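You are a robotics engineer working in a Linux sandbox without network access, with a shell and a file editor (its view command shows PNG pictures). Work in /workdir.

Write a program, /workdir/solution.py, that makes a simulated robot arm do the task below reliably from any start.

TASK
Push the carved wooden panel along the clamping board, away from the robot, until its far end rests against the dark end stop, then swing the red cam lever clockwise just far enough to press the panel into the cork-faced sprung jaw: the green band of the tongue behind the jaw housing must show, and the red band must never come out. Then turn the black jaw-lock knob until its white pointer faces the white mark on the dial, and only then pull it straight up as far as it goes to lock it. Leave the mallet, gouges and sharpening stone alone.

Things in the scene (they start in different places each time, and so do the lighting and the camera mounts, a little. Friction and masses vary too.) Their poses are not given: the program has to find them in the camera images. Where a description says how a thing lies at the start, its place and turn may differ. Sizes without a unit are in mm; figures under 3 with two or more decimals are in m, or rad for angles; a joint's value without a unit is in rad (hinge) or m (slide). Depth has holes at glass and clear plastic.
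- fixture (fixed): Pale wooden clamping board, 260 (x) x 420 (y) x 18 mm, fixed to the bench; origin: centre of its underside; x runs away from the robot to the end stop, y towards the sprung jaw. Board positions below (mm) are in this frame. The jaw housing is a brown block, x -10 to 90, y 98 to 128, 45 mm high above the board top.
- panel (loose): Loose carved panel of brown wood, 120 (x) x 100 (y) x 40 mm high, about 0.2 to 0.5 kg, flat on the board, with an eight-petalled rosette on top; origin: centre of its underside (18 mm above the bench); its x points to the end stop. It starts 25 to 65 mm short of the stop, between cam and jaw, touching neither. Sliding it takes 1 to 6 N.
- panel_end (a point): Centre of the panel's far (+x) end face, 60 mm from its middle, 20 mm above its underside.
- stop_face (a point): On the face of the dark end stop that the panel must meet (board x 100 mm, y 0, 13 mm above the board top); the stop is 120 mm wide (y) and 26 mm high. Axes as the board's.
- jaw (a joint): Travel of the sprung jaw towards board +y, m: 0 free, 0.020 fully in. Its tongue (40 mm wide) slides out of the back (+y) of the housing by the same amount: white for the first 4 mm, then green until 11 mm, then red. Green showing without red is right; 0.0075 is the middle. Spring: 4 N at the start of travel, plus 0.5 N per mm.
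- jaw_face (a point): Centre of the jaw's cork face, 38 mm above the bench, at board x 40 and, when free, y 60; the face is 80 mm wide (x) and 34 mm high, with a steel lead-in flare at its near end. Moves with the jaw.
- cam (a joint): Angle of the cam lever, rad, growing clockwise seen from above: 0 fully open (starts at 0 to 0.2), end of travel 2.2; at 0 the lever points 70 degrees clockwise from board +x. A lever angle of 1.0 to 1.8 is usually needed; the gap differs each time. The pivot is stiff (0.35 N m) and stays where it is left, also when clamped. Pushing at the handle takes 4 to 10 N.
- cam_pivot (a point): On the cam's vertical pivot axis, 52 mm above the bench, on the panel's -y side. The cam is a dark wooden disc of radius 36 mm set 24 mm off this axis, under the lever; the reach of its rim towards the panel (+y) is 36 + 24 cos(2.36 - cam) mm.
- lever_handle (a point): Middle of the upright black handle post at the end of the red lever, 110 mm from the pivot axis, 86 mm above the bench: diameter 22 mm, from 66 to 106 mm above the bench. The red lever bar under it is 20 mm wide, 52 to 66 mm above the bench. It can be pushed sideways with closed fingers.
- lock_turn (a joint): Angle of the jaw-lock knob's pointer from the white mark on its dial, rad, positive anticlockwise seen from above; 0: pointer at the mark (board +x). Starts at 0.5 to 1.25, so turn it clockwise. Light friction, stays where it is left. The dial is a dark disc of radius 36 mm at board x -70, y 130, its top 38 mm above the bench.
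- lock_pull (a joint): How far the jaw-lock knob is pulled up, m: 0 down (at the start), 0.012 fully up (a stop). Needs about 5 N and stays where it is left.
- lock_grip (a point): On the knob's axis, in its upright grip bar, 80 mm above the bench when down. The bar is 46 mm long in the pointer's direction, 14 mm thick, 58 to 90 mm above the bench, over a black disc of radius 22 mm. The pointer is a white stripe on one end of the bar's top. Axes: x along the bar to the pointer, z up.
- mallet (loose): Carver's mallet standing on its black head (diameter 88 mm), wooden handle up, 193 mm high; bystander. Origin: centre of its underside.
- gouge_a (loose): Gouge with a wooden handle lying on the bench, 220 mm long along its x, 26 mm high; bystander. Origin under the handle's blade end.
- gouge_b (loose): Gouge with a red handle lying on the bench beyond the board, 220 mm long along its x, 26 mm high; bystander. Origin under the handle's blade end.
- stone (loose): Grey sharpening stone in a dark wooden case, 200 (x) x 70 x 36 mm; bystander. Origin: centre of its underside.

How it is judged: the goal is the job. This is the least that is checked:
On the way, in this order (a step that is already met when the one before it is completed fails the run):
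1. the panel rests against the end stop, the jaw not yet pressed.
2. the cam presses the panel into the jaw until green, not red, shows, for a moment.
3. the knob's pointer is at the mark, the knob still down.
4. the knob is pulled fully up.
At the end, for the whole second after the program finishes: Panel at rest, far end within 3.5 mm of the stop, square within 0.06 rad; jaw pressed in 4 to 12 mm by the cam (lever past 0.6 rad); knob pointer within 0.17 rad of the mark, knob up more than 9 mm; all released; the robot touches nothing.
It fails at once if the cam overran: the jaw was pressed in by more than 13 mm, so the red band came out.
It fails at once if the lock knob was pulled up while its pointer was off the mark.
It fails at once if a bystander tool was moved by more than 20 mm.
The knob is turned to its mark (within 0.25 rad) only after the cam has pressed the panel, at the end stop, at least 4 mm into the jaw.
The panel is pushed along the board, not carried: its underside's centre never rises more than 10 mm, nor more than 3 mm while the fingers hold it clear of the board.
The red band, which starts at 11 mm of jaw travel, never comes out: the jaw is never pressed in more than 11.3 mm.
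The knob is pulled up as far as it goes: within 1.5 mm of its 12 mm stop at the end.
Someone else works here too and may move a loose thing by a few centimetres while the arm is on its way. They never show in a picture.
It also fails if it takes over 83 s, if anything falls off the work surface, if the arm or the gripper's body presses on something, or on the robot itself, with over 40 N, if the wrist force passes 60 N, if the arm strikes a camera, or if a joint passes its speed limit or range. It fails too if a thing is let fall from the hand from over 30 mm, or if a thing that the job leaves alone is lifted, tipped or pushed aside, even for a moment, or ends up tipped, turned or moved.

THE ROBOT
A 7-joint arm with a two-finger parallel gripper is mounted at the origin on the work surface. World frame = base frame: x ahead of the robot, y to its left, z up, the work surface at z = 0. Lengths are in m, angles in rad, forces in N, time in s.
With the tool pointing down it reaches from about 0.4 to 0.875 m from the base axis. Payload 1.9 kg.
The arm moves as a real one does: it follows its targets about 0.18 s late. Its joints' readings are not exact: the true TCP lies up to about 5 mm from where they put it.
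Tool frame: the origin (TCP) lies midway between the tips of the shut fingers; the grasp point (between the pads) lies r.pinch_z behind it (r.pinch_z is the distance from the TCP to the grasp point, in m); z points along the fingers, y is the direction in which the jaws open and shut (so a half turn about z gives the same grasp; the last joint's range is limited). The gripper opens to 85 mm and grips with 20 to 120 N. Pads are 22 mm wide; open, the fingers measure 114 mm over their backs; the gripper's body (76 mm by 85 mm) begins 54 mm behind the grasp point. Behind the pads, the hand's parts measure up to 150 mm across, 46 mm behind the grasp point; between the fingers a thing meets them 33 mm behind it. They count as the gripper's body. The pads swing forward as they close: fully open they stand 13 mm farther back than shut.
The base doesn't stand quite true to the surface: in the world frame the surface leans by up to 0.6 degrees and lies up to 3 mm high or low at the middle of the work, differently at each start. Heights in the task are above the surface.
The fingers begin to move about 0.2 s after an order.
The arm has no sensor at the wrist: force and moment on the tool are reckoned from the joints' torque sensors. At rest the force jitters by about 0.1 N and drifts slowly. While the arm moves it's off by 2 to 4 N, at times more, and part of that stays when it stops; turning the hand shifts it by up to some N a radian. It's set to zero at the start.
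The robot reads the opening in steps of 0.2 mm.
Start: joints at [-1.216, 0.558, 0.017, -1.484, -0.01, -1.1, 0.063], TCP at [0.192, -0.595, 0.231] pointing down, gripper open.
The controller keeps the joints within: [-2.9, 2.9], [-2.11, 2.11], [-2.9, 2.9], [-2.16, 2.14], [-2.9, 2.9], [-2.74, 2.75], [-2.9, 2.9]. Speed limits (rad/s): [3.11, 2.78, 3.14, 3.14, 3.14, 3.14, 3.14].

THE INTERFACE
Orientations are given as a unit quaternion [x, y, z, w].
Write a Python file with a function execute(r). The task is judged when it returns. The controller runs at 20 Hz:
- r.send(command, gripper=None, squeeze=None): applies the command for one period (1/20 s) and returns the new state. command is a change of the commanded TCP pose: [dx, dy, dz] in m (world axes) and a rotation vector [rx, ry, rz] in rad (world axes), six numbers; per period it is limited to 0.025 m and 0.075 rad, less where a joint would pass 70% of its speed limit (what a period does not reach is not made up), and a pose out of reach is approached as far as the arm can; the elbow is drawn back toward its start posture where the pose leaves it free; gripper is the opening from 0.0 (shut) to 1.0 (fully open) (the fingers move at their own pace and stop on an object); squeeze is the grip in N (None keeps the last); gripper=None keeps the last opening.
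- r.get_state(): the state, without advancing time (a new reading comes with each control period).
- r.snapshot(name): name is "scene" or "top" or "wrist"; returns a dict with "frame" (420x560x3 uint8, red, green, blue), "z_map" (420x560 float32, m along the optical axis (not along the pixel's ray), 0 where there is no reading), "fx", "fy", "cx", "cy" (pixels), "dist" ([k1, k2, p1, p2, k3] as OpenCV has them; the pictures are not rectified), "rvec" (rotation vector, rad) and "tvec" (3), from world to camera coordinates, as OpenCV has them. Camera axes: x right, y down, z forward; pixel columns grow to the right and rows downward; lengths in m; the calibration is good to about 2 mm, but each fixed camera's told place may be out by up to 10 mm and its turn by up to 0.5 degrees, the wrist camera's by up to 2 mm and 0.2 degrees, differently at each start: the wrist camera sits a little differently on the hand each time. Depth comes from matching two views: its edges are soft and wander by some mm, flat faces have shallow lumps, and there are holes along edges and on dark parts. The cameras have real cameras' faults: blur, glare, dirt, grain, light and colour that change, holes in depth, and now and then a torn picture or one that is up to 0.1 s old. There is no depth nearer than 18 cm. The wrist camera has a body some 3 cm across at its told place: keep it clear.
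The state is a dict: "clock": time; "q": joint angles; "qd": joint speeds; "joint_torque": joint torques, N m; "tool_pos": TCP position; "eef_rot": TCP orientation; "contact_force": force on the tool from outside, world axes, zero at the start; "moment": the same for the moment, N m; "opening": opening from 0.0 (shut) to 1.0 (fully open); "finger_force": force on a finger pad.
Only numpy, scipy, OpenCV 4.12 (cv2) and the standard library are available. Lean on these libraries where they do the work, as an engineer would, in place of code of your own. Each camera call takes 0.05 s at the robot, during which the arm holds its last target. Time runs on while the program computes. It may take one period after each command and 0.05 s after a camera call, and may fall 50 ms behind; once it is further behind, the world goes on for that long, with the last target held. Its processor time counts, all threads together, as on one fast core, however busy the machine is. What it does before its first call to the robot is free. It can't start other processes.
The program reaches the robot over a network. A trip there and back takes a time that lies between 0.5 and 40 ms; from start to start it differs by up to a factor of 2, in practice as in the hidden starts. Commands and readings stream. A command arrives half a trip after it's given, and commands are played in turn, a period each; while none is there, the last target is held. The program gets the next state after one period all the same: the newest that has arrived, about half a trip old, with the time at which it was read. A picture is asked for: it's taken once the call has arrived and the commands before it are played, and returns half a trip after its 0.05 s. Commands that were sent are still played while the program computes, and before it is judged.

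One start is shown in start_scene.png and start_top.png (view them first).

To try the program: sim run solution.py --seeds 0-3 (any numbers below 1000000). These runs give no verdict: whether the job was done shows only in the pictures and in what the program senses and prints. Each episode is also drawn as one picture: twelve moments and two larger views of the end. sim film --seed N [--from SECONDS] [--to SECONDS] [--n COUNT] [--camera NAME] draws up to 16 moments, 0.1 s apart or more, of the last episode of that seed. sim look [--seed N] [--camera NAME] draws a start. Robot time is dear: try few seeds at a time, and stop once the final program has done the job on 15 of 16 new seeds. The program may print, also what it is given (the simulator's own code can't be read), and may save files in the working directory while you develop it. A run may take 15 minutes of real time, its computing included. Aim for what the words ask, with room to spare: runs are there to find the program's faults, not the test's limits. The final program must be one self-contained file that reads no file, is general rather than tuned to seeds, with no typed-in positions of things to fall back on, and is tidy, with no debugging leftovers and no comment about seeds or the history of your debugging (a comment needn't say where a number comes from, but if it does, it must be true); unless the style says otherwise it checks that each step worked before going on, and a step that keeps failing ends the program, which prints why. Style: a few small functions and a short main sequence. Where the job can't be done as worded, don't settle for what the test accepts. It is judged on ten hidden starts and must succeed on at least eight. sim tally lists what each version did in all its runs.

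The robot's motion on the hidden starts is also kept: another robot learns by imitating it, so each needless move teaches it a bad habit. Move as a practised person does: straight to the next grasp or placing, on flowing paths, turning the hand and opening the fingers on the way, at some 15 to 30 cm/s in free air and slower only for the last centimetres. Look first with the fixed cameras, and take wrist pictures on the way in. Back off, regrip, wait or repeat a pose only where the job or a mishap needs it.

View /workdir/start_scene.png

View /workdir/start_top.png

```bash
cd /workdir; ls -la; sim --help; sim run --help; sim look --help; sim film --help; nproc; python3 -c "import matplotlib; print(1)"
```

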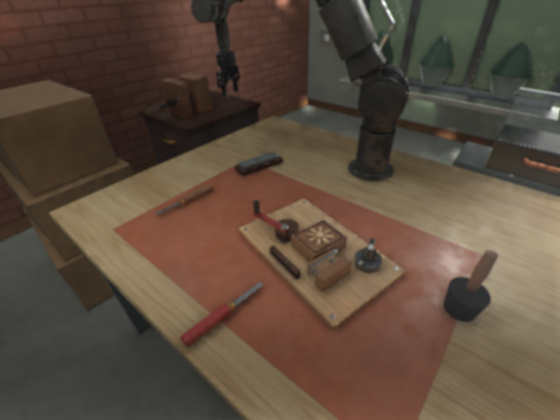

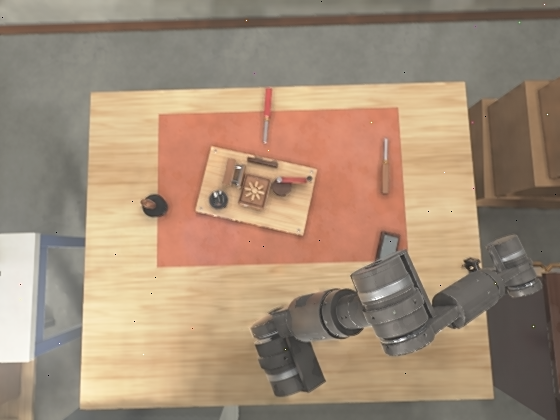

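```text
total 484
drwxr-xr-x  3 agent agent   4096 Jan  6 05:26 .
drwxr-xr-x 23 root  root    4096 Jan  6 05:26 ..
drwxr-xr-x  2 agent agent   4096 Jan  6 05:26 pics
-rw-r--r--  1 agent agent 252582 Jan  1  1970 start_scene.png
-rw-r--r--  1 agent agent 227801 Jan  1  1970 start_top.png
usage: sim [-h] {run,look,film,tally} ...

positional arguments:
  {run,look,film,tally}

options:
  -h, --help            show this help message and exit
usage: sim run [-h] [--seeds SEEDS] [--film] program

positional arguments:
  program

options:
  -h, --help     show this help message and exit
  --seeds SEEDS
  --film
usage: sim look [-h] [--seed SEED] [--camera CAMERA]

options:
  -h, --help       show this help message and exit
  --seed SEED
  --camera CAMERA
usage: sim film [-h] [--seed SEED] [--from START] [--to STOP] [--n N]
                [--camera CAMERA]

options:
  -h, --help       show this help message and exit
  --seed SEED
  --from START
  --to STOP
  --n N
  --camera CAMERA
4
Traceback (most recent call last):
  File "<string>", line 1, in <module>
    import matplotlib; print(1)
    ^^^^^^^^^^^^^^^^^
ModuleNotFoundError: No module named 'matplotlib'
```

```bash
cd /workdir; mkdir -p dev; cat > dev/grab.py <<'E'
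import numpy as np, pickle, time, os
from scipy.spatial.transform import Rotation as Ro
def execute(r):
    s=r.get_state(); print(s, r.pinch_z, [a for a in dir(r) if not a.startswith('_')])
    d={n:r.snapshot(n) for n in('scene','top','wrist')}
    d['state']=r.get_state()
    R=Ro.from_quat(s['eef_rot']).as_matrix(); print(R)
    for n in('scene','top','wrist'):
        c=d[n]; Rc=Ro.from_rotvec(np.ravel(c['rvec'])).as_matrix(); p=-Rc.T@np.ravel(c['tvec'])
        print(n,c['fx'],c['fy'],c['cx'],c['cy'],c['dist'],p)
    print('cam in tool',R.T@(p-s['tool_pos']),'\n',R.T@Rc.T)
    k=len([f for f in os.listdir('/workdir/dev') if f.startswith('g') and f.endswith('pkl')])
    pickle.dump(d,open('/workdir/dev/g%d.pkl'%k,'wb'))
E
sim run dev/grab.py --seeds 0-7; ls dev pics
```

```text
seed 0: ran (1.49 s)
  peaks (forces smoothed over 0.04 s; joint_speed as a share of its limit): {'wrist_N': 0.08, 'joint_speed': 0.0}
  printed:
    {'clock': 0.0, 'q': array([-1.21579882,  0.55886523,  0.01739907, -1.48482579, -0.01020698,
           -1.09960481,  0.06260509]), 'qd': array([-0.00169416, -0.00129564, -0.00128822, -0.00037505,  0.00083428,
            0.00275059, -0.00015699]), 'joint_torque': array([-1.54229539e-01, -7.69398288e+01, -2.44513115e+00,  1.49791260e+01,
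           -7.26458830e-01, -1.08352889e-02,  4.95149013e-03]), 'tool_pos': array([ 0.19169766, -0.59452809,  0.23041232]), 'eef_rot': array([ 8.08325326e-01, -5.88735520e-01, -6.43466632e-04, -4.91366724e-04]), 'contact_force': array([0., 0., 0.]), 'moment': array([-0.00288492, -0.00186607, -0.00433938]), 'finger_force': 0.0, 'opening': 0.9989461358313818} 0.0187 ['Unreachable', 'get_state', 'pinch_z', 'send', 'snapshot']
    [[ 3.06780147e-01 -9.51780294e-01 -4.61690663e-04]
     [-9.51779029e-01 -3.06780493e-01  1.55203166e-03]
     [-1.61883084e-03 -3.67050107e-05 -9.99998689e-01]]
    scene 293.25 293.25 289.5 216.25 [-0.0305  0.      0.      0.      0.    ] [1.03272932 0.42412001 0.61747193]
    top 430.6225 430.6225 276.805 189.98749999999998 [0. 0. 0. 0. 0.] [0.31646894 0.00786659 1.62906442]
    wrist 529.8125 529.8125 276.08750000000003 217.11249999999998 [0.0188 0.     0.     0.     0.    ] [ 0.23188561 -0.66270923  0.37346218]
    cam in tool [ 0.07699067 -0.01733871 -0.14317405] 
     [[ 4.24330200e-04 -9.54225023e-01 -2.99089327e-01]
     [ 9.99999740e-01  5.79143850e-04 -4.28980418e-04]
     [ 5.82559593e-04 -2.99089067e-01  9.54225021e-01]]
seed 1: ran (1.47 s)
  peaks (forces smoothed over 0.04 s; joint_speed as a share of its limit): {'wrist_N': 0.09, 'joint_speed': 0.0}
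  printed:
    {'clock': 0.0, 'q': array([-1.21581166,  0.55887132,  0.01738848, -1.48482799, -0.01020862,
           -1.09959567,  0.0625986 ]), 'qd': array([-0.0014066 , -0.00073487,  0.00215994,  0.00038594,  0.00096985,
            0.00244884,  0.00058058]), 'joint_torque': array([ 3.83599675e-01, -7.71208375e+01, -2.27640539e+00,  1.49560505e+01,
           -7.00479830e-01, -1.48792547e-02,  4.93303965e-03]), 'tool_pos': array([ 0.19168414, -0.59453316,  0.23040847]), 'eef_rot': array([ 8.08321036e-01, -5.88741411e-01, -6.45013480e-04, -4.88250263e-04]), 'contact_force': array([0., 0., 0.]), 'moment': array([ 0.00428215, -0.00979735,  0.00289865]), 'finger_force': 0.0, 'opening': 0.9989461358313818} 0.0187 ['Unreachable', 'get_state', 'pinch_z', 'send', 'snapshot']
    [[ 3.06766270e-01 -9.51784764e-01 -4.67849631e-04]
     [-9.51783504e-01 -3.06766625e-01  1.54881821e-03]
     [-1.61766223e-03 -2.98336238e-05 -9.99998691e-01]]
    scene 293.25 293.25 289.5 216.25 [-0.0305  0.      0.      0.      0.    ] [1.04184176 0.40761563 0.56589199]
    top 430.6225 430.6225 276.805 189.98749999999998 [0. 0. 0. 0. 0.] [0.30736113 0.02991823 1.64608172]
    wrist 529.8125 529.8125 276.08750000000003 217.11249999999998 [0.0188 0.     0.     0.     0.    ] [ 0.23187329 -0.6627179   0.37342714]
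    cam in tool [ 0.07699443 -0.01733888 -0.14314289] 
     [[ 4.19514276e-04 -9.54209901e-01 -2.99137576e-01]
     [ 9.99999743e-01  5.74193342e-04 -4.29189824e-04]
     [ 5.81299984e-04 -2.99137319e-01  9.54209896e-01]]
seed 2: ran (1.48 s)
  peaks (forces smoothed over 0.04 s; joint_speed as a share of its limit): {'wrist_N': 0.08, 'joint_speed': 0.0}
  printed:
    {'clock': 0.0, 'q': array([-1.21578726,  0.55886876,  0.01739782, -1.48482569, -0.01020913,
           -1.099594  ,  0.06260083]), 'qd': array([ 6.72321737e-04,  2.84990899e-04,  1.00486671e-03, -1.16146636e-03,
            7.76899180e-04,  3.06954812e-05,  3.14775994e-04]), 'joint_torque': array([-2.67631094e-01, -7.71795361e+01, -2.48954989e+00,  1.49852276e+01,
           -7.29795479e-01, -9.19493333e-03, -8.89401627e-04]), 'tool_pos': array([ 0.19170447, -0.59452933,  0.23041032]), 'eef_rot': array([ 8.08329959e-01, -5.88729164e-01, -6.41036042e-04, -4.88332620e-04]), 'contact_force': array([0., 0., 0.]), 'moment': array([ 0.00107844,  0.00562631, -0.0030643 ]), 'finger_force': 0.0, 'opening': 0.9989461358313818} 0.0187 ['Unreachable', 'get_state', 'pinch_z', 'send', 'snapshot']
    [[ 3.06795122e-01 -9.51775467e-01 -4.61345965e-04]
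     [-9.51774215e-01 -3.06795467e-01  1.54426100e-03]
     [-1.61132859e-03 -3.46745482e-05 -9.99998701e-01]]
    scene 293.25 293.25 289.5 216.25 [-0.0305  0.      0.      0.      0.    ] [1.04959447 0.43279548 0.59761449]
    top 430.6225 430.6225 276.805 189.98749999999998 [0. 0. 0. 0. 0.] [0.30575996 0.03258521 1.65318549]
    wrist 529.8125 529.8125 276.08750000000003 217.11249999999998 [0.0188 0.     0.     0.     0.    ] [ 0.2318912  -0.66271268  0.37341362]
    cam in tool [ 0.07699382 -0.01733535 -0.14312695] 
     [[ 4.13312861e-04 -9.54202037e-01 -2.99162668e-01]
     [ 9.99999745e-01  5.68647800e-04 -4.32180035e-04]
     [ 5.82505263e-04 -2.99162413e-01  9.54202028e-01]]
seed 3: ran (1.49 s)
  peaks (forces smoothed over 0.04 s; joint_speed as a share of its limit): {'wrist_N': 0.05, 'joint_speed': 0.0}
  printed:
    {'clock': 0.0, 'q': array([-1.21578325,  0.55888572,  0.01739954, -1.48482343, -0.01020004,
           -1.09959719,  0.06260191]), 'qd': array([ 0.00016515,  0.00085236, -0.00040564, -0.00068425,  0.00024965,
           -0.0012725 , -0.00034766]), 'joint_torque': array([-5.05373527e-01, -5.07216682e+01, -2.62567345e+00,  1.49135921e+01,
           -7.39792292e-01, -2.25022381e-02,  6.04852371e-03]), 'tool_pos': array([ 0.19170979, -0.5945262 ,  0.23039999]), 'eef_rot': array([ 8.08330021e-01, -5.88729065e-01, -6.46069558e-04, -4.97061273e-04]), 'contact_force': array([0., 0., 0.]), 'moment': array([-0.00284995, -0.00396195, -0.00605851]), 'finger_force': 0.0, 'opening': 0.9989461358313818} 0.0187 ['Unreachable', 'get_state', 'pinch_z', 'send', 'snapshot']
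    [[ 3.06795340e-01 -9.51775398e-01 -4.59206001e-04]
     [-9.51774113e-01 -3.06795681e-01  1.56429895e-03]
     [-1.62974368e-03 -4.28592454e-05 -9.99998671e-01]]
    scene 293.25 293.25 289.5 216.25 [-0.0305  0.      0.      0.      0.    ] [1.04523901 0.42067307 0.59994882]
    top 430.6225 430.6225 276.805 189.98749999999998 [0. 0. 0. 0. 0.] [0.30483451 0.02275336 1.64963309]
    wrist 529.8125 529.8125 276.08750000000003 217.11249999999998 [0.0188 0.     0.     0.     0.    ] [ 0.23192081 -0.66277277  0.37277541]
    cam in tool [ 0.07705984 -0.01734021 -0.14250045] 
     [[ 4.22211198e-04 -9.53936272e-01 -3.00009019e-01]
     [ 9.99999765e-01  5.64665326e-04 -3.88133789e-04]
     [ 5.39659590e-04 -3.00008785e-01  9.53936286e-01]]
seed 4: ran (1.49 s)
  peaks (forces smoothed over 0.04 s; joint_speed as a share of its limit): {'wrist_N': 0.02, 'joint_speed': 0.0}
  printed:
    {'clock': 0.0, 'q': array([-1.21580836,  0.55888524,  0.01739038, -1.48482123, -0.01020763,
           -1.09959797,  0.06259466]), 'qd': array([-0.00049161, -0.00060553, -0.00069454,  0.00044883,  0.00048857,
           -0.00013222, -0.00028176]), 'joint_torque': array([ 3.12805172e-01, -5.06786744e+01, -2.32713148e+00,  1.49310262e+01,
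           -7.09384090e-01, -1.39823431e-02, -2.13975963e-03]), 'tool_pos': array([ 0.19168803, -0.59453377,  0.230402  ]), 'eef_rot': array([ 8.08323487e-01, -5.88738038e-01, -6.48422658e-04, -4.91681232e-04]), 'contact_force': array([0., 0., 0.]), 'moment': array([ 0.01125318, -0.00808251,  0.01208463]), 'finger_force': 0.0, 'opening': 0.9989461358313818} 0.0187 ['Unreachable', 'get_state', 'pinch_z', 'send', 'snapshot']
    [[ 3.06774204e-01 -9.51782206e-01 -4.69327641e-04]
     [-9.51780931e-01 -3.06774561e-01  1.55837714e-03]
     [-1.62721342e-03 -3.13728087e-05 -9.99998676e-01]]
    scene 293.25 293.25 289.5 216.25 [-0.0305  0.      0.      0.      0.    ] [1.05183687 0.44732134 0.59827784]
    top 430.6225 430.6225 276.805 189.98749999999998 [0. 0. 0. 0. 0.] [0.30529322 0.01824017 1.65030308]
    wrist 529.8125 529.8125 276.08750000000003 217.11249999999998 [0.0188 0.     0.     0.     0.    ] [ 0.2318977  -0.66277991  0.37277689]
    cam in tool [ 0.077059   -0.01733913 -0.14249993] 
     [[ 4.12445696e-04 -9.53935763e-01 -3.00010650e-01]
     [ 9.99999768e-01  5.55899943e-04 -3.92810175e-04]
     [ 5.41491577e-04 -3.00010418e-01  9.53935771e-01]]
seed 5: ran (1.48 s)
  peaks (forces smoothed over 0.04 s; joint_speed as a share of its limit): {'wrist_N': 0.09, 'joint_speed': 0.0}
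  printed:
    {'clock': 0.0, 'q': array([-1.21579184,  0.55886338,  0.01739441, -1.48483139, -0.0102046 ,
           -1.09960348,  0.06259391]), 'qd': array([-0.00081093, -0.00163718,  0.00052507, -0.00045733,  0.00076123,
           -0.00179463, -0.00120399]), 'joint_torque': array([-2.24347007e-01, -7.72024305e+01, -2.45010350e+00,  1.49996170e+01,
           -7.31440568e-01, -6.57917024e-03,  7.22434152e-03]), 'tool_pos': array([ 0.19169899, -0.59452483,  0.23041167]), 'eef_rot': array([ 8.08329199e-01, -5.88730200e-01, -6.44600143e-04, -4.91882444e-04]), 'contact_force': array([0., 0., 0.]), 'moment': array([-0.00095102,  0.00254559,  0.0040806 ]), 'finger_force': 0.0, 'opening': 0.9989461358313818} 0.0187 ['Unreachable', 'get_state', 'pinch_z', 'send', 'snapshot']
    [[ 3.06792672e-01 -9.51776256e-01 -4.62926136e-04]
     [-9.51774988e-01 -3.06793019e-01  1.55419703e-03]
     [-1.62127033e-03 -3.62147404e-05 -9.99998685e-01]]
    scene 293.25 293.25 289.5 216.25 [-0.0305  0.      0.      0.      0.    ] [1.0409691  0.41273669 0.59924967]
    top 430.6225 430.6225 276.805 189.98749999999998 [0. 0. 0. 0. 0.] [0.30606557 0.02550873 1.63402967]
    wrist 529.8125 529.8125 276.08750000000003 217.11249999999998 [0.0188 0.     0.     0.     0.    ] [ 0.23188828 -0.66270915  0.37344817]
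    cam in tool [ 0.07699401 -0.01733792 -0.14316088] 
     [[ 4.14070897e-04 -9.54219441e-01 -2.99107149e-01]
     [ 9.99999745e-01  5.69354772e-04 -4.32014418e-04]
     [ 5.82534639e-04 -2.99106894e-01  9.54219433e-01]]
seed 6: ran (1.48 s)
  peaks (forces smoothed over 0.04 s; joint_speed as a share of its limit): {'wrist_N': 0.08, 'joint_speed': 0.0}
  printed:
    {'clock': 0.0, 'q': array([-1.21581189,  0.55886562,  0.01738966, -1.48482746, -0.01021272,
           -1.09959399,  0.0625993 ]), 'qd': array([-0.00017057, -0.00137597, -0.00045612,  0.00070022, -0.00013396,
           -0.0007458 ,  0.00011389]), 'joint_torque': array([ 2.74238687e-01, -7.69994761e+01, -2.30595479e+00,  1.49680792e+01,
           -7.14358461e-01, -1.11731369e-02,  1.14202227e-03]), 'tool_pos': array([ 0.19168405, -0.59453475,  0.23041234]), 'eef_rot': array([ 8.08321607e-01, -5.88740632e-01, -6.42511876e-04, -4.84796868e-04]), 'contact_force': array([0., 0., 0.]), 'moment': array([0.00495077, 0.00180164, 0.0022962 ]), 'finger_force': 0.0, 'opening': 0.9989461358313818} 0.0187 ['Unreachable', 'get_state', 'pinch_z', 'send', 'snapshot']
    [[ 3.06768111e-01 -9.51784171e-01 -4.67873235e-04]
     [-9.51782925e-01 -3.06768466e-01  1.54028926e-03]
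     [-1.60955169e-03 -2.71978712e-05 -9.99998704e-01]]
    scene 293.25 293.25 289.5 216.25 [-0.0305  0.      0.      0.      0.    ] [1.03953592 0.42406824 0.60411947]
    top 430.6225 430.6225 276.805 189.98749999999998 [0. 0. 0. 0. 0.] [0.34286243 0.0116989  1.64382695]
    wrist 529.8125 529.8125 276.08750000000003 217.11249999999998 [0.0188 0.     0.     0.     0.    ] [ 0.23187608 -0.66271695  0.37342406]
    cam in tool [ 0.0769941  -0.01734187 -0.14313536] 
     [[ 4.21410386e-04 -9.54206024e-01 -2.99149939e-01]
     [ 9.99999740e-01  5.77085799e-04 -4.32052467e-04]
     [ 5.84902248e-04 -2.99149679e-01  9.54206019e-01]]
seed 7: ran (1.47 s)
  peaks (forces smoothed over 0.04 s; joint_speed as a share of its limit): {'wrist_N': 0.02, 'joint_speed': 0.0}
  printed:
    {'clock': 0.0, 'q': array([-1.21578895,  0.55887863,  0.01739698, -1.48483188, -0.0102039 ,
           -1.09960222,  0.06259896]), 'qd': array([-9.14654683e-05,  4.21984055e-04,  1.43151286e-03, -4.44500093e-04,
            4.89625274e-04,  7.76015941e-04, -3.85155326e-04]), 'joint_torque': array([-4.29737495e-01, -5.04091180e+01, -2.54659975e+00,  1.49918283e+01,
           -7.38798168e-01, -1.65175580e-02,  5.50651840e-03]), 'tool_pos': array([ 0.19170202, -0.59452305,  0.23040179]), 'eef_rot': array([ 8.08329107e-01, -5.88730316e-01, -6.50086683e-04, -4.96721915e-04]), 'contact_force': array([0., 0., 0.]), 'moment': array([-0.00604327,  0.00404709,  0.01096382]), 'finger_force': 0.0, 'opening': 0.9989461358313818} 0.0187 ['Unreachable', 'get_state', 'pinch_z', 'send', 'snapshot']
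    [[ 3.06792384e-01 -9.51776348e-01 -4.66097475e-04]
     [-9.51775056e-01 -3.06792736e-01  1.56848104e-03]
     [-1.63583848e-03 -3.75780878e-05 -9.99998661e-01]]
    scene 293.25 293.25 289.5 216.25 [-0.0305  0.      0.      0.      0.    ] [1.02309889 0.40900203 0.57795392]
    top 430.6225 430.6225 276.805 189.98749999999998 [0. 0. 0. 0. 0.] [0.2818917  0.0042447  1.62950489]
    wrist 529.8125 529.8125 276.08750000000003 217.11249999999998 [0.0188 0.     0.     0.     0.    ] [ 0.23191702 -0.66277239  0.37278031]
    cam in tool [ 0.07706276 -0.01734263 -0.14250412] 
     [[ 4.21016816e-04 -9.53939326e-01 -2.99999307e-01]
     [ 9.99999764e-01  5.64520486e-04 -3.91672823e-04]
     [ 5.42987864e-04 -2.99999071e-01  9.53939339e-01]]
8 run
dev:
g0.pkl
g1.pkl
g2.pkl
g3.pkl
g4.pkl
g5.pkl
g6.pkl
g7.pkl
grab.py

pics:
```

```bash
cd /workdir; cat > dev/ortho.py <<'E'
import numpy as np, pickle, cv2
def ortho(c,z,x0=.35,x1=.9,y0=-.33,y1=.33,res=.0013):
    X,Y=np.meshgrid(np.arange(x1,x0,-res),np.arange(y1,y0,-res),indexing='ij')
    P=np.stack([X,Y,np.full_like(X,z)],-1).reshape(-1,3)
    K=np.array([[c['fx'],0,c['cx']],[0,c['fy'],c['cy']],[0,0,1]])
    uv=cv2.projectPoints(P,np.array(c['rvec'],float),np.array(c['tvec'],float),K,np.array(c['dist'],float))[0].reshape(*X.shape,2).astype('f4')
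    R=cv2.Rodrigues(np.array(c['rvec'],float))[0]
    g=np.stack(np.meshgrid(np.arange(560.),np.arange(420.)),-1).reshape(-1,1,2)
    n=cv2.undistortPoints(g,K,np.array(c['dist'],float)).reshape(420,560,2)
    W=(np.dstack([n,np.ones((420,560))])*c['z_map'][...,None]-np.ravel(c['tvec']))@R
    H=np.where(c['z_map']>0,W[...,2],-1).astype('f4')
    h=cv2.remap(H,uv,None,cv2.INTER_NEAREST)
    hc=cv2.applyColorMap(np.clip((h+.01)/.12*255,0,255).astype('u1'),cv2.COLORMAP_TURBO); hc[h==-1]=0
    return cv2.remap(c['frame'],uv,None,cv2.INTER_CUBIC)[...,::-1],hc
if __name__=='__main__':
    D=[pickle.load(open('dev/g%d.pkl'%k,'rb')) for k in range(8)]
    o=[ortho(d['top'],.04)[0] for d in D]
    cv2.imwrite('dev/a.png',np.vstack([np.hstack(o[:4]),np.hstack(o[4:])]))
    rows=[np.hstack([*ortho(d['top'],.04),*ortho(d['scene'],.04)]) for d in D[:3]]
    cv2.imwrite('dev/b.png',np.vstack(rows))
E
python3 dev/ortho.py
```

View /workdir/dev/a.png

View /workdir/dev/b.png

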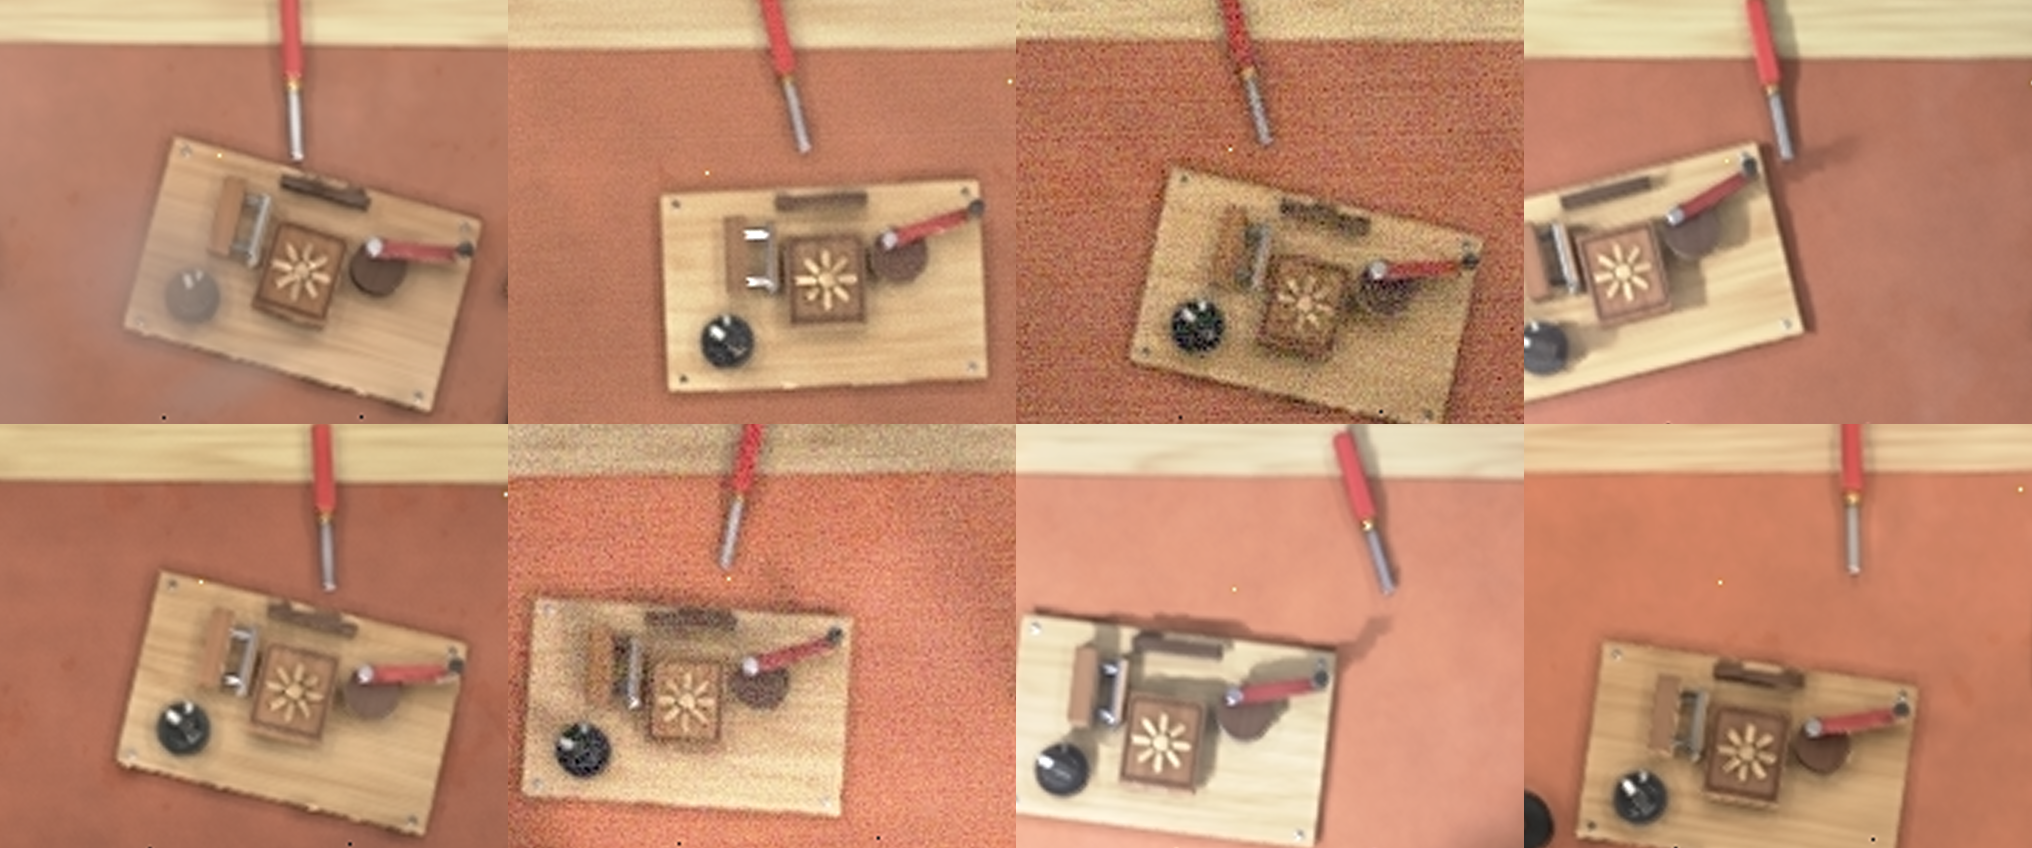

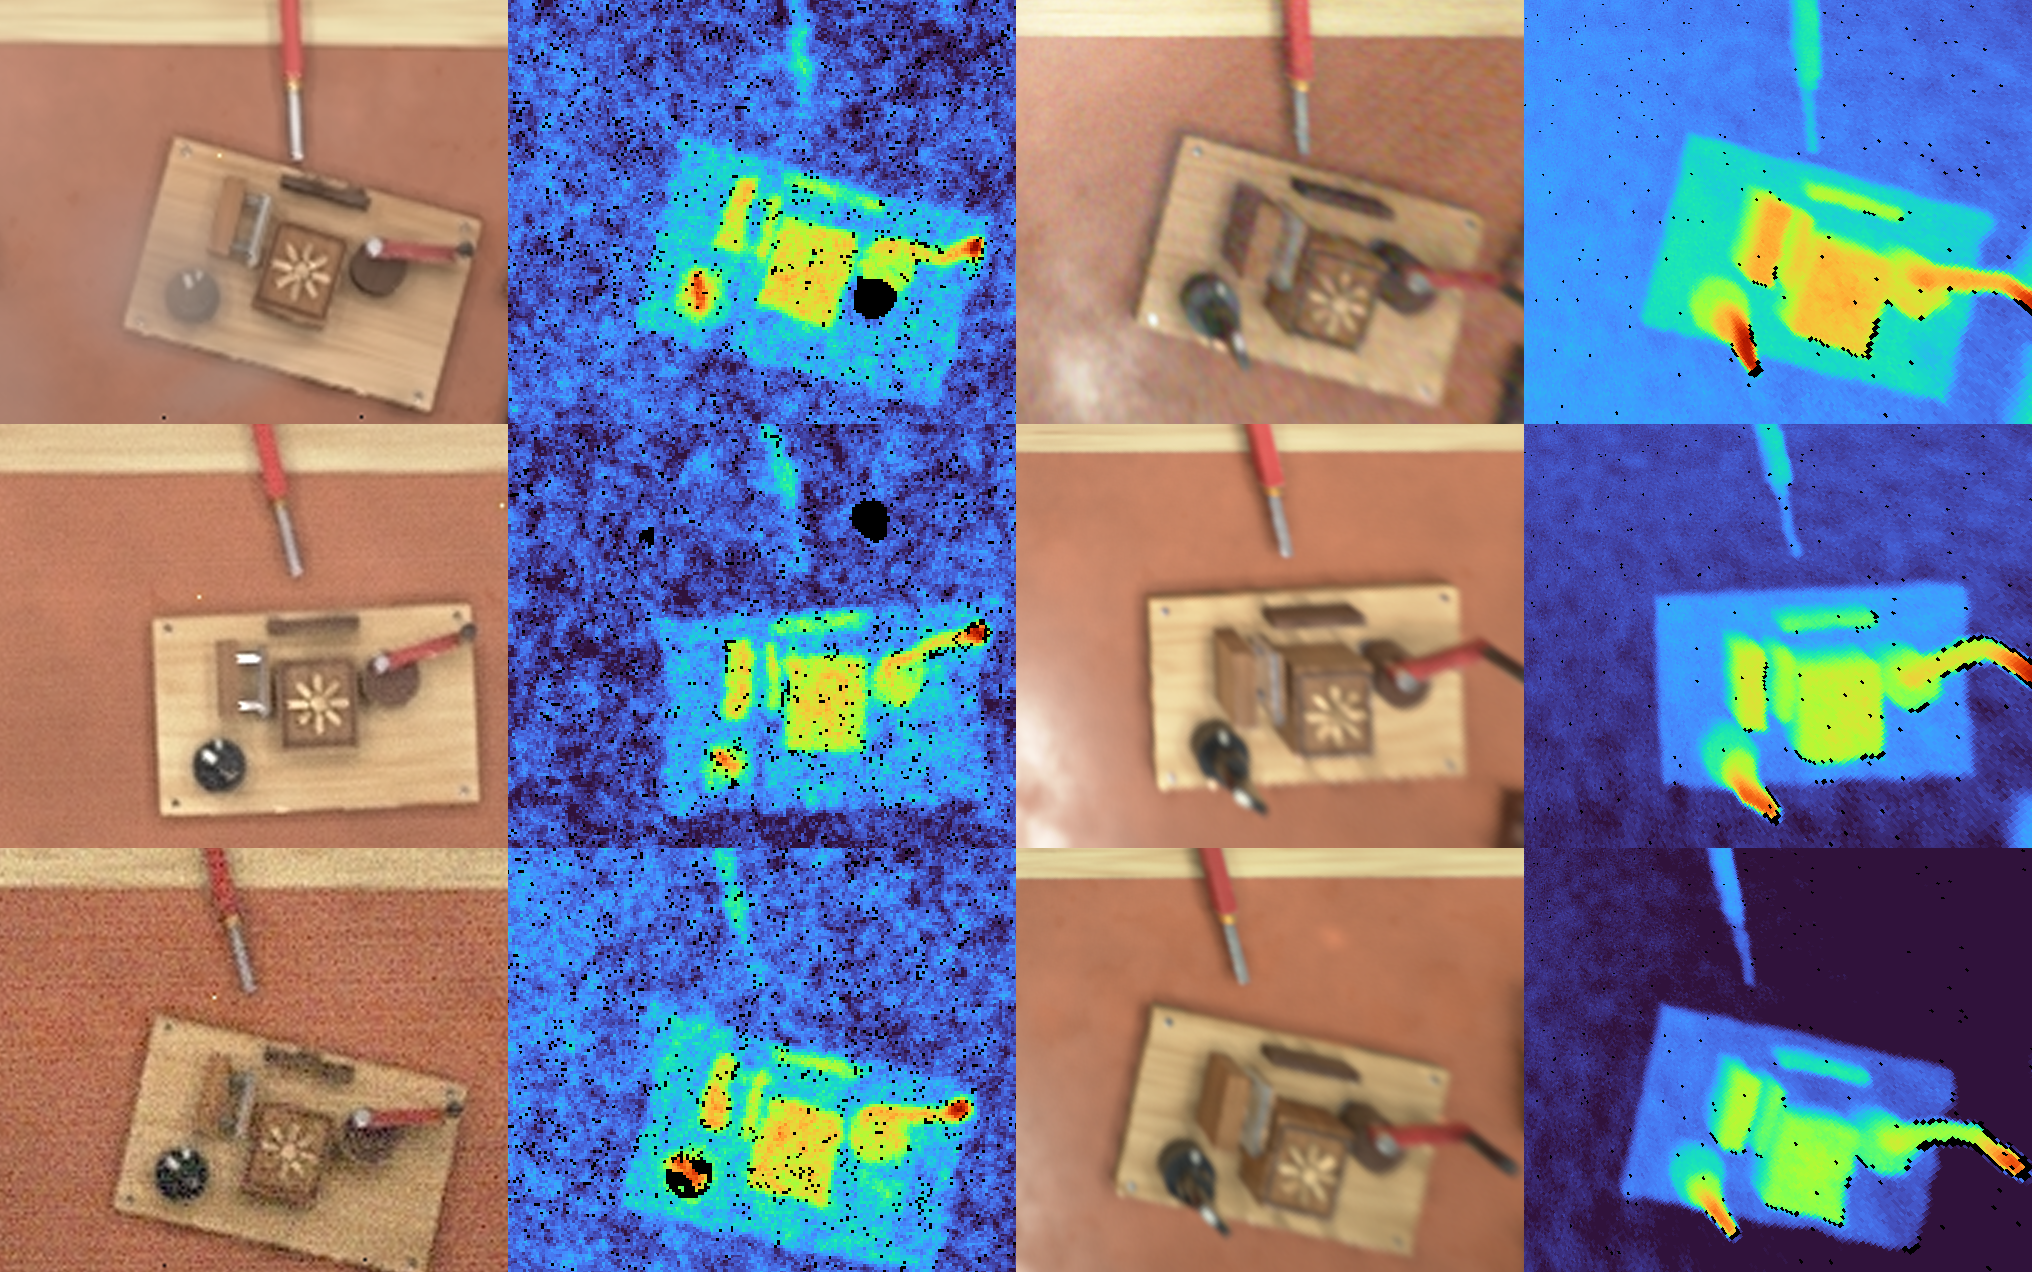

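```bash
cd /workdir; cat > dev/base.py <<'E'
import cv2
import numpy as np
from scipy.spatial.transform import Rotation as Rot
cv2.setNumThreads(1)
DT=0.05
def rz(a):
    return Rot.from_rotvec([0,0,a]).as_matrix()
class Picture:
    def __init__(s,c):
        s.rgb=c['frame']; s.depth=c['z_map']
        s.K=np.array([[c['fx'],0,c['cx']],[0,c['fy'],c['cy']],[0,0,1]]); s.dist=np.array(c['dist'],float)
        s.R=Rot.from_rotvec(np.ravel(c['rvec'])).as_matrix(); s.t=np.ravel(c['tvec'])
        s.eye=-s.R.T@s.t
    def pixels(s,P):
        c=P@s.R.T+s.t; n=c[...,:2]/c[...,2:]
        n=n*(1+s.dist[0]*(n**2).sum(-1,keepdims=True))
        return (n*s.K[[0,1],[0,1]]+s.K[:2,2]).astype('f4')
    def cloud(s,step=1):
        v,u=np.mgrid[0:420:step,0:560:step]; z=s.depth[::step,::step]; ok=z>0
        n=cv2.undistortPoints(np.stack([u[ok],v[ok]],-1).astype('f4')[:,None],s.K,s.dist)[:,0]
        return (np.c_[n,np.ones(len(n))]*z[ok][:,None]-s.t)@s.R
def grid(x0,x1,y0,y1,res):
    return np.stack(np.meshgrid(np.arange(x0,x1+res/2,res),np.arange(y0,y1+res/2,res),indexing='ij'),-1)
def coarse(pic):
    res=.004
    G=grid(.25,.95,-.56,.56,res)
    uv=pic.pixels(np.dstack([G,np.full(G.shape[:2],.035)]))
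    grey=cv2.remap(cv2.medianBlur(pic.rgb[...,1].copy(),3),uv,None,cv2.INTER_LINEAR).astype('f4')
    d=cv2.remap(pic.depth,uv,None,cv2.INTER_NEAREST)
    P=np.dstack([G,np.full(G.shape[:2],.035)])
    zc=(P@pic.R.T+pic.t)[...,2]
    h=pic.eye[2]+(.035-pic.eye[2])*d/zc
    h=np.where((d>0)&(h<.13),h.clip(-.01,.07),0).astype('f4'); h=cv2.medianBlur(h,3)
    T=grid(-.2,.2,-.26,.26,res); best=(-9,)
    for a in np.arange(-.6,.61,.04):
        x,y=np.moveaxis(T@rz(a)[:2,:2],-1,0)
        box=lambda x0,x1,y0,y1:(x>x0)&(x<x1)&(y>y0)&(y<y1)
        th=np.zeros(x.shape,'f4'); tg=np.full(x.shape,.55,'f4')
        for m,z,g in((box(-.13,.13,-.21,.21),.018,1),(box(-.01,.09,.098,.128),.063,.55),(box(.1,.12,-.06,.06),.044,.35),(box(-.06,.05,-.05,.05),.058,.6),(np.hypot(x+.07,y-.13)<.036,.05,.2),(np.hypot(x-.025,y+.1)<.034,.05,.4)):
            th[m]=z; tg[m]=g
        sc=cv2.matchTemplate(h,th,cv2.TM_CCOEFF_NORMED)+cv2.matchTemplate(grey,tg,cv2.TM_CCOEFF_NORMED)
        i,j=np.unravel_index(sc.argmax(),sc.shape)
        if sc[i,j]>best[0]: best=(sc[i,j]/1,*(G[i,j]-T[0,0]),a)
    return best
def down(yaw): return Rot.from_matrix(rz(yaw)@np.diag([1.,-1,-1]))
E
cat > dev/t.py <<'E'
import sys,pickle,time; sys.path.insert(0,'dev')
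from base import *
for k in range(8):
    d=pickle.load(open('dev/g%d.pkl'%k,'rb')); t=time.time(); print(np.round(coarse(Picture(d['top'])),3),time.time()-t)
E
python3 dev/t.py
cat dev/base.py > dev/look.py; cat >> dev/look.py <<'E'
import pickle,os
def execute(r):
    out={'top':r.snapshot('top')}; _,x,y,a=coarse(Picture(out['top'])); out['coarse']=(x,y,a)
    s=r.get_state(); cur=[np.array(s['tool_pos']),Rot.from_quat(s['eef_rot'])]; log=[]
    def go(p,yaw,T,g):
        p=np.array([x,y,0])+rz(a)@p; p0,R0=cur; R=down(a+yaw); w=(R*R0.inv()).as_rotvec()
        n=int(T/DT); u=np.linspace(0,1,n+1); u=u**3*(10-15*u+6*u*u)
        for i,du in enumerate(np.diff(u)):
            s=r.send(np.r_[(p-p0)*du,w*du],g); log.append((p0+(p-p0)*u[i+1],s))
        for i in range(10): s=r.send(np.zeros(6),g); log.append((p,s))
        cur[:]=p,R
        print(s['clock'],(s['tool_pos']-p).round(4),(Rot.from_quat(s['eef_rot'])*R.inv()).as_rotvec().round(4),s['contact_force'].round(1),s['q'].round(2))
        out.setdefault('w',[]).append((r.snapshot('wrist'),r.snapshot('wrist'),r.get_state()))
    go([.02,-.0,.26],0,3.5,.45)
    go([-.06,0,.17],0,1,.45)
    go([.02,-.13,.16],.5,1.2,0)
    go([-.04,.13,.17],.8,1.6,.5)
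    out['log']=log
    k=len([f for f in os.listdir('/workdir/dev') if f.startswith('w') and f.endswith('pkl')])
    pickle.dump(out,open('/workdir/dev/w%d.pkl'%k,'wb'))
E
sim run dev/look.py --seeds 0-3
cat > dev/t.py <<'E'
import pickle,cv2,numpy as np
D=[pickle.load(open('dev/w%d.pkl'%k,'rb')) for k in range(4)]
cv2.imwrite('dev/a.png',np.vstack([np.hstack([w[0]['frame'][...,::-1] for w in d['w']]) for d in D]))
E
python3 dev/t.py
```

View /workdir/dev/a.png

```text
[ 1.456  0.546 -0.06  -0.28 ] 0.19611573219299316
[ 1.603  0.53  -0.08   0.04 ] 0.20104336738586426
[ 1.517  0.514 -0.048 -0.2  ] 0.17258739471435547
[1.462 0.546 0.196 0.24 ] 0.16840529441833496
[ 1.594  0.542 -0.052 -0.24 ] 0.16939830780029297
[ 1.478  0.534  0.1   -0.08 ] 0.16965413093566895
[ 1.329  0.502  0.136 -0.12 ] 0.16695642471313477
[ 1.412  0.466  0.04  -0.12 ] 0.17090678215026855
seed 0: ran (11.2 s, 0.07 s of it while the program computed)
  peaks (forces smoothed over 0.04 s; joint_speed as a share of its limit): {'wrist_N': 1.37, 'joint_speed': 0.33}
  printed:
    4.1333 [ 0.     -0.0007  0.0004] [-0.0014 -0.0007  0.0004] [-5.8 -0.9 -0.5] [-0.18  0.41  0.17 -1.65 -0.08 -1.09  0.3 ]
    5.7667 [-0.     -0.0004  0.0013] [-0.0004 -0.0022 -0.0007] [-5.3 -1.2 -0.4] [-0.05  0.4   0.04 -1.94 -0.02 -0.8   0.28]
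    7.5417 [-0.     -0.0014  0.0003] [-0.0007 -0.0011  0.001 ] [-6.2 -2.5 -0.8] [-0.35  0.52  0.09 -1.77 -0.06 -0.86 -0.45]
    9.7667 [ 0.0004 -0.0011  0.0005] [-0.0024 -0.0015  0.0021] [-7.5 -6.4 -0.3] [ 0.14  0.49  0.08 -1.79 -0.06 -0.86 -0.27]
seed 1: ran (11.17 s, 0.07 s of it while the program computed)
  peaks (forces smoothed over 0.04 s; joint_speed as a share of its limit): {'wrist_N': 1.42, 'joint_speed': 0.32}
  printed:
    4.1333 [ 0.0002 -0.0007  0.0005] [-0.001  -0.0015  0.0005] [ 0.9  6.2 -0.9] [ 0.19  0.44  0.3  -1.59 -0.14 -1.13  0.29]
    5.75 [-0.0007 -0.0007  0.0009] [-0.0001 -0.0009 -0.0001] [1.1 5.3 0.9] [ 0.34  0.44  0.12 -1.88 -0.07 -0.83  0.25]
    7.525 [ 0.001  -0.0036  0.0007] [-0.0037 -0.0026  0.0008] [-1.1  6.7  0.8] [ 0.08  0.57  0.15 -1.67 -0.11 -0.91 -0.47]
    9.75 [ 0.0006 -0.0008  0.0009] [-0.0008 -0.0026  0.0016] [-1.4  8.   1.4] [ 0.56  0.51  0.11 -1.74 -0.07 -0.89 -0.34]
seed 2: ran (11.18 s, 0.07 s of it while the program computed)
  peaks (forces smoothed over 0.04 s; joint_speed as a share of its limit): {'wrist_N': 1.37, 'joint_speed': 0.34}
  printed:
    4.1333 [ 0.     -0.0007  0.0004] [-0.0014 -0.0008  0.0004] [0.5 0.1 1.2] [-0.16  0.35  0.17 -1.74 -0.07 -1.06  0.27]
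    5.7583 [-0.0005 -0.0004  0.0002] [-0.0003  0.0002 -0.0007] [0.1 0.2 1. ] [-0.02  0.36  0.03 -2.02 -0.01 -0.76  0.25]
    7.5333 [-0.0001 -0.0015  0.0003] [-0.0007 -0.0011  0.0006] [-0.5  0.2 -0.3] [-0.33  0.48  0.07 -1.84 -0.04 -0.82 -0.5 ]
    9.7583 [ 0.0004 -0.0011  0.0005] [-0.0024 -0.0015  0.0023] [-0.9  1.9  0.6] [ 0.19  0.44  0.07 -1.88 -0.04 -0.82 -0.29]
seed 3: ran (11.2 s, 0.07 s of it while the program computed)
  peaks (forces smoothed over 0.04 s; joint_speed as a share of its limit): {'wrist_N': 1.4, 'joint_speed': 0.3}
  printed:
    4.1333 [ 0.0001 -0.0007  0.001 ] [-0.001  -0.0018  0.0005] [-2.3 -0.2 -1.2] [-0.23  0.38  0.2  -1.69 -0.08 -1.08 -0.04]
    5.7667 [-0.0004 -0.0003  0.0008] [ 0.0001 -0.0009 -0.    ] [-0.1 -0.8 -0.6] [-0.14  0.38  0.04 -1.97 -0.02 -0.78 -0.12]
    7.5417 [-0.0001 -0.002   0.0011] [-0.0006 -0.002   0.001 ] [-1.4 -0.5 -1.3] [-0.39  0.56  0.12 -1.68 -0.08 -0.9  -0.78]
    9.7667 [-0.002  -0.0007  0.0016] [ 0.0012 -0.0008 -0.0008] [-1.6 -1.2 -0.8] [ 0.12  0.39  0.06 -1.96 -0.03 -0.79 -0.64]
seed 0 drawn, picture: /workdir/pics/film_12_0.png
seed 1 drawn, picture: /workdir/pics/film_12_1.png
seed 2 drawn, picture: /workdir/pics/film_12_2.png
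seed 3 drawn, picture: /workdir/pics/film_12_3.png
4 run
```

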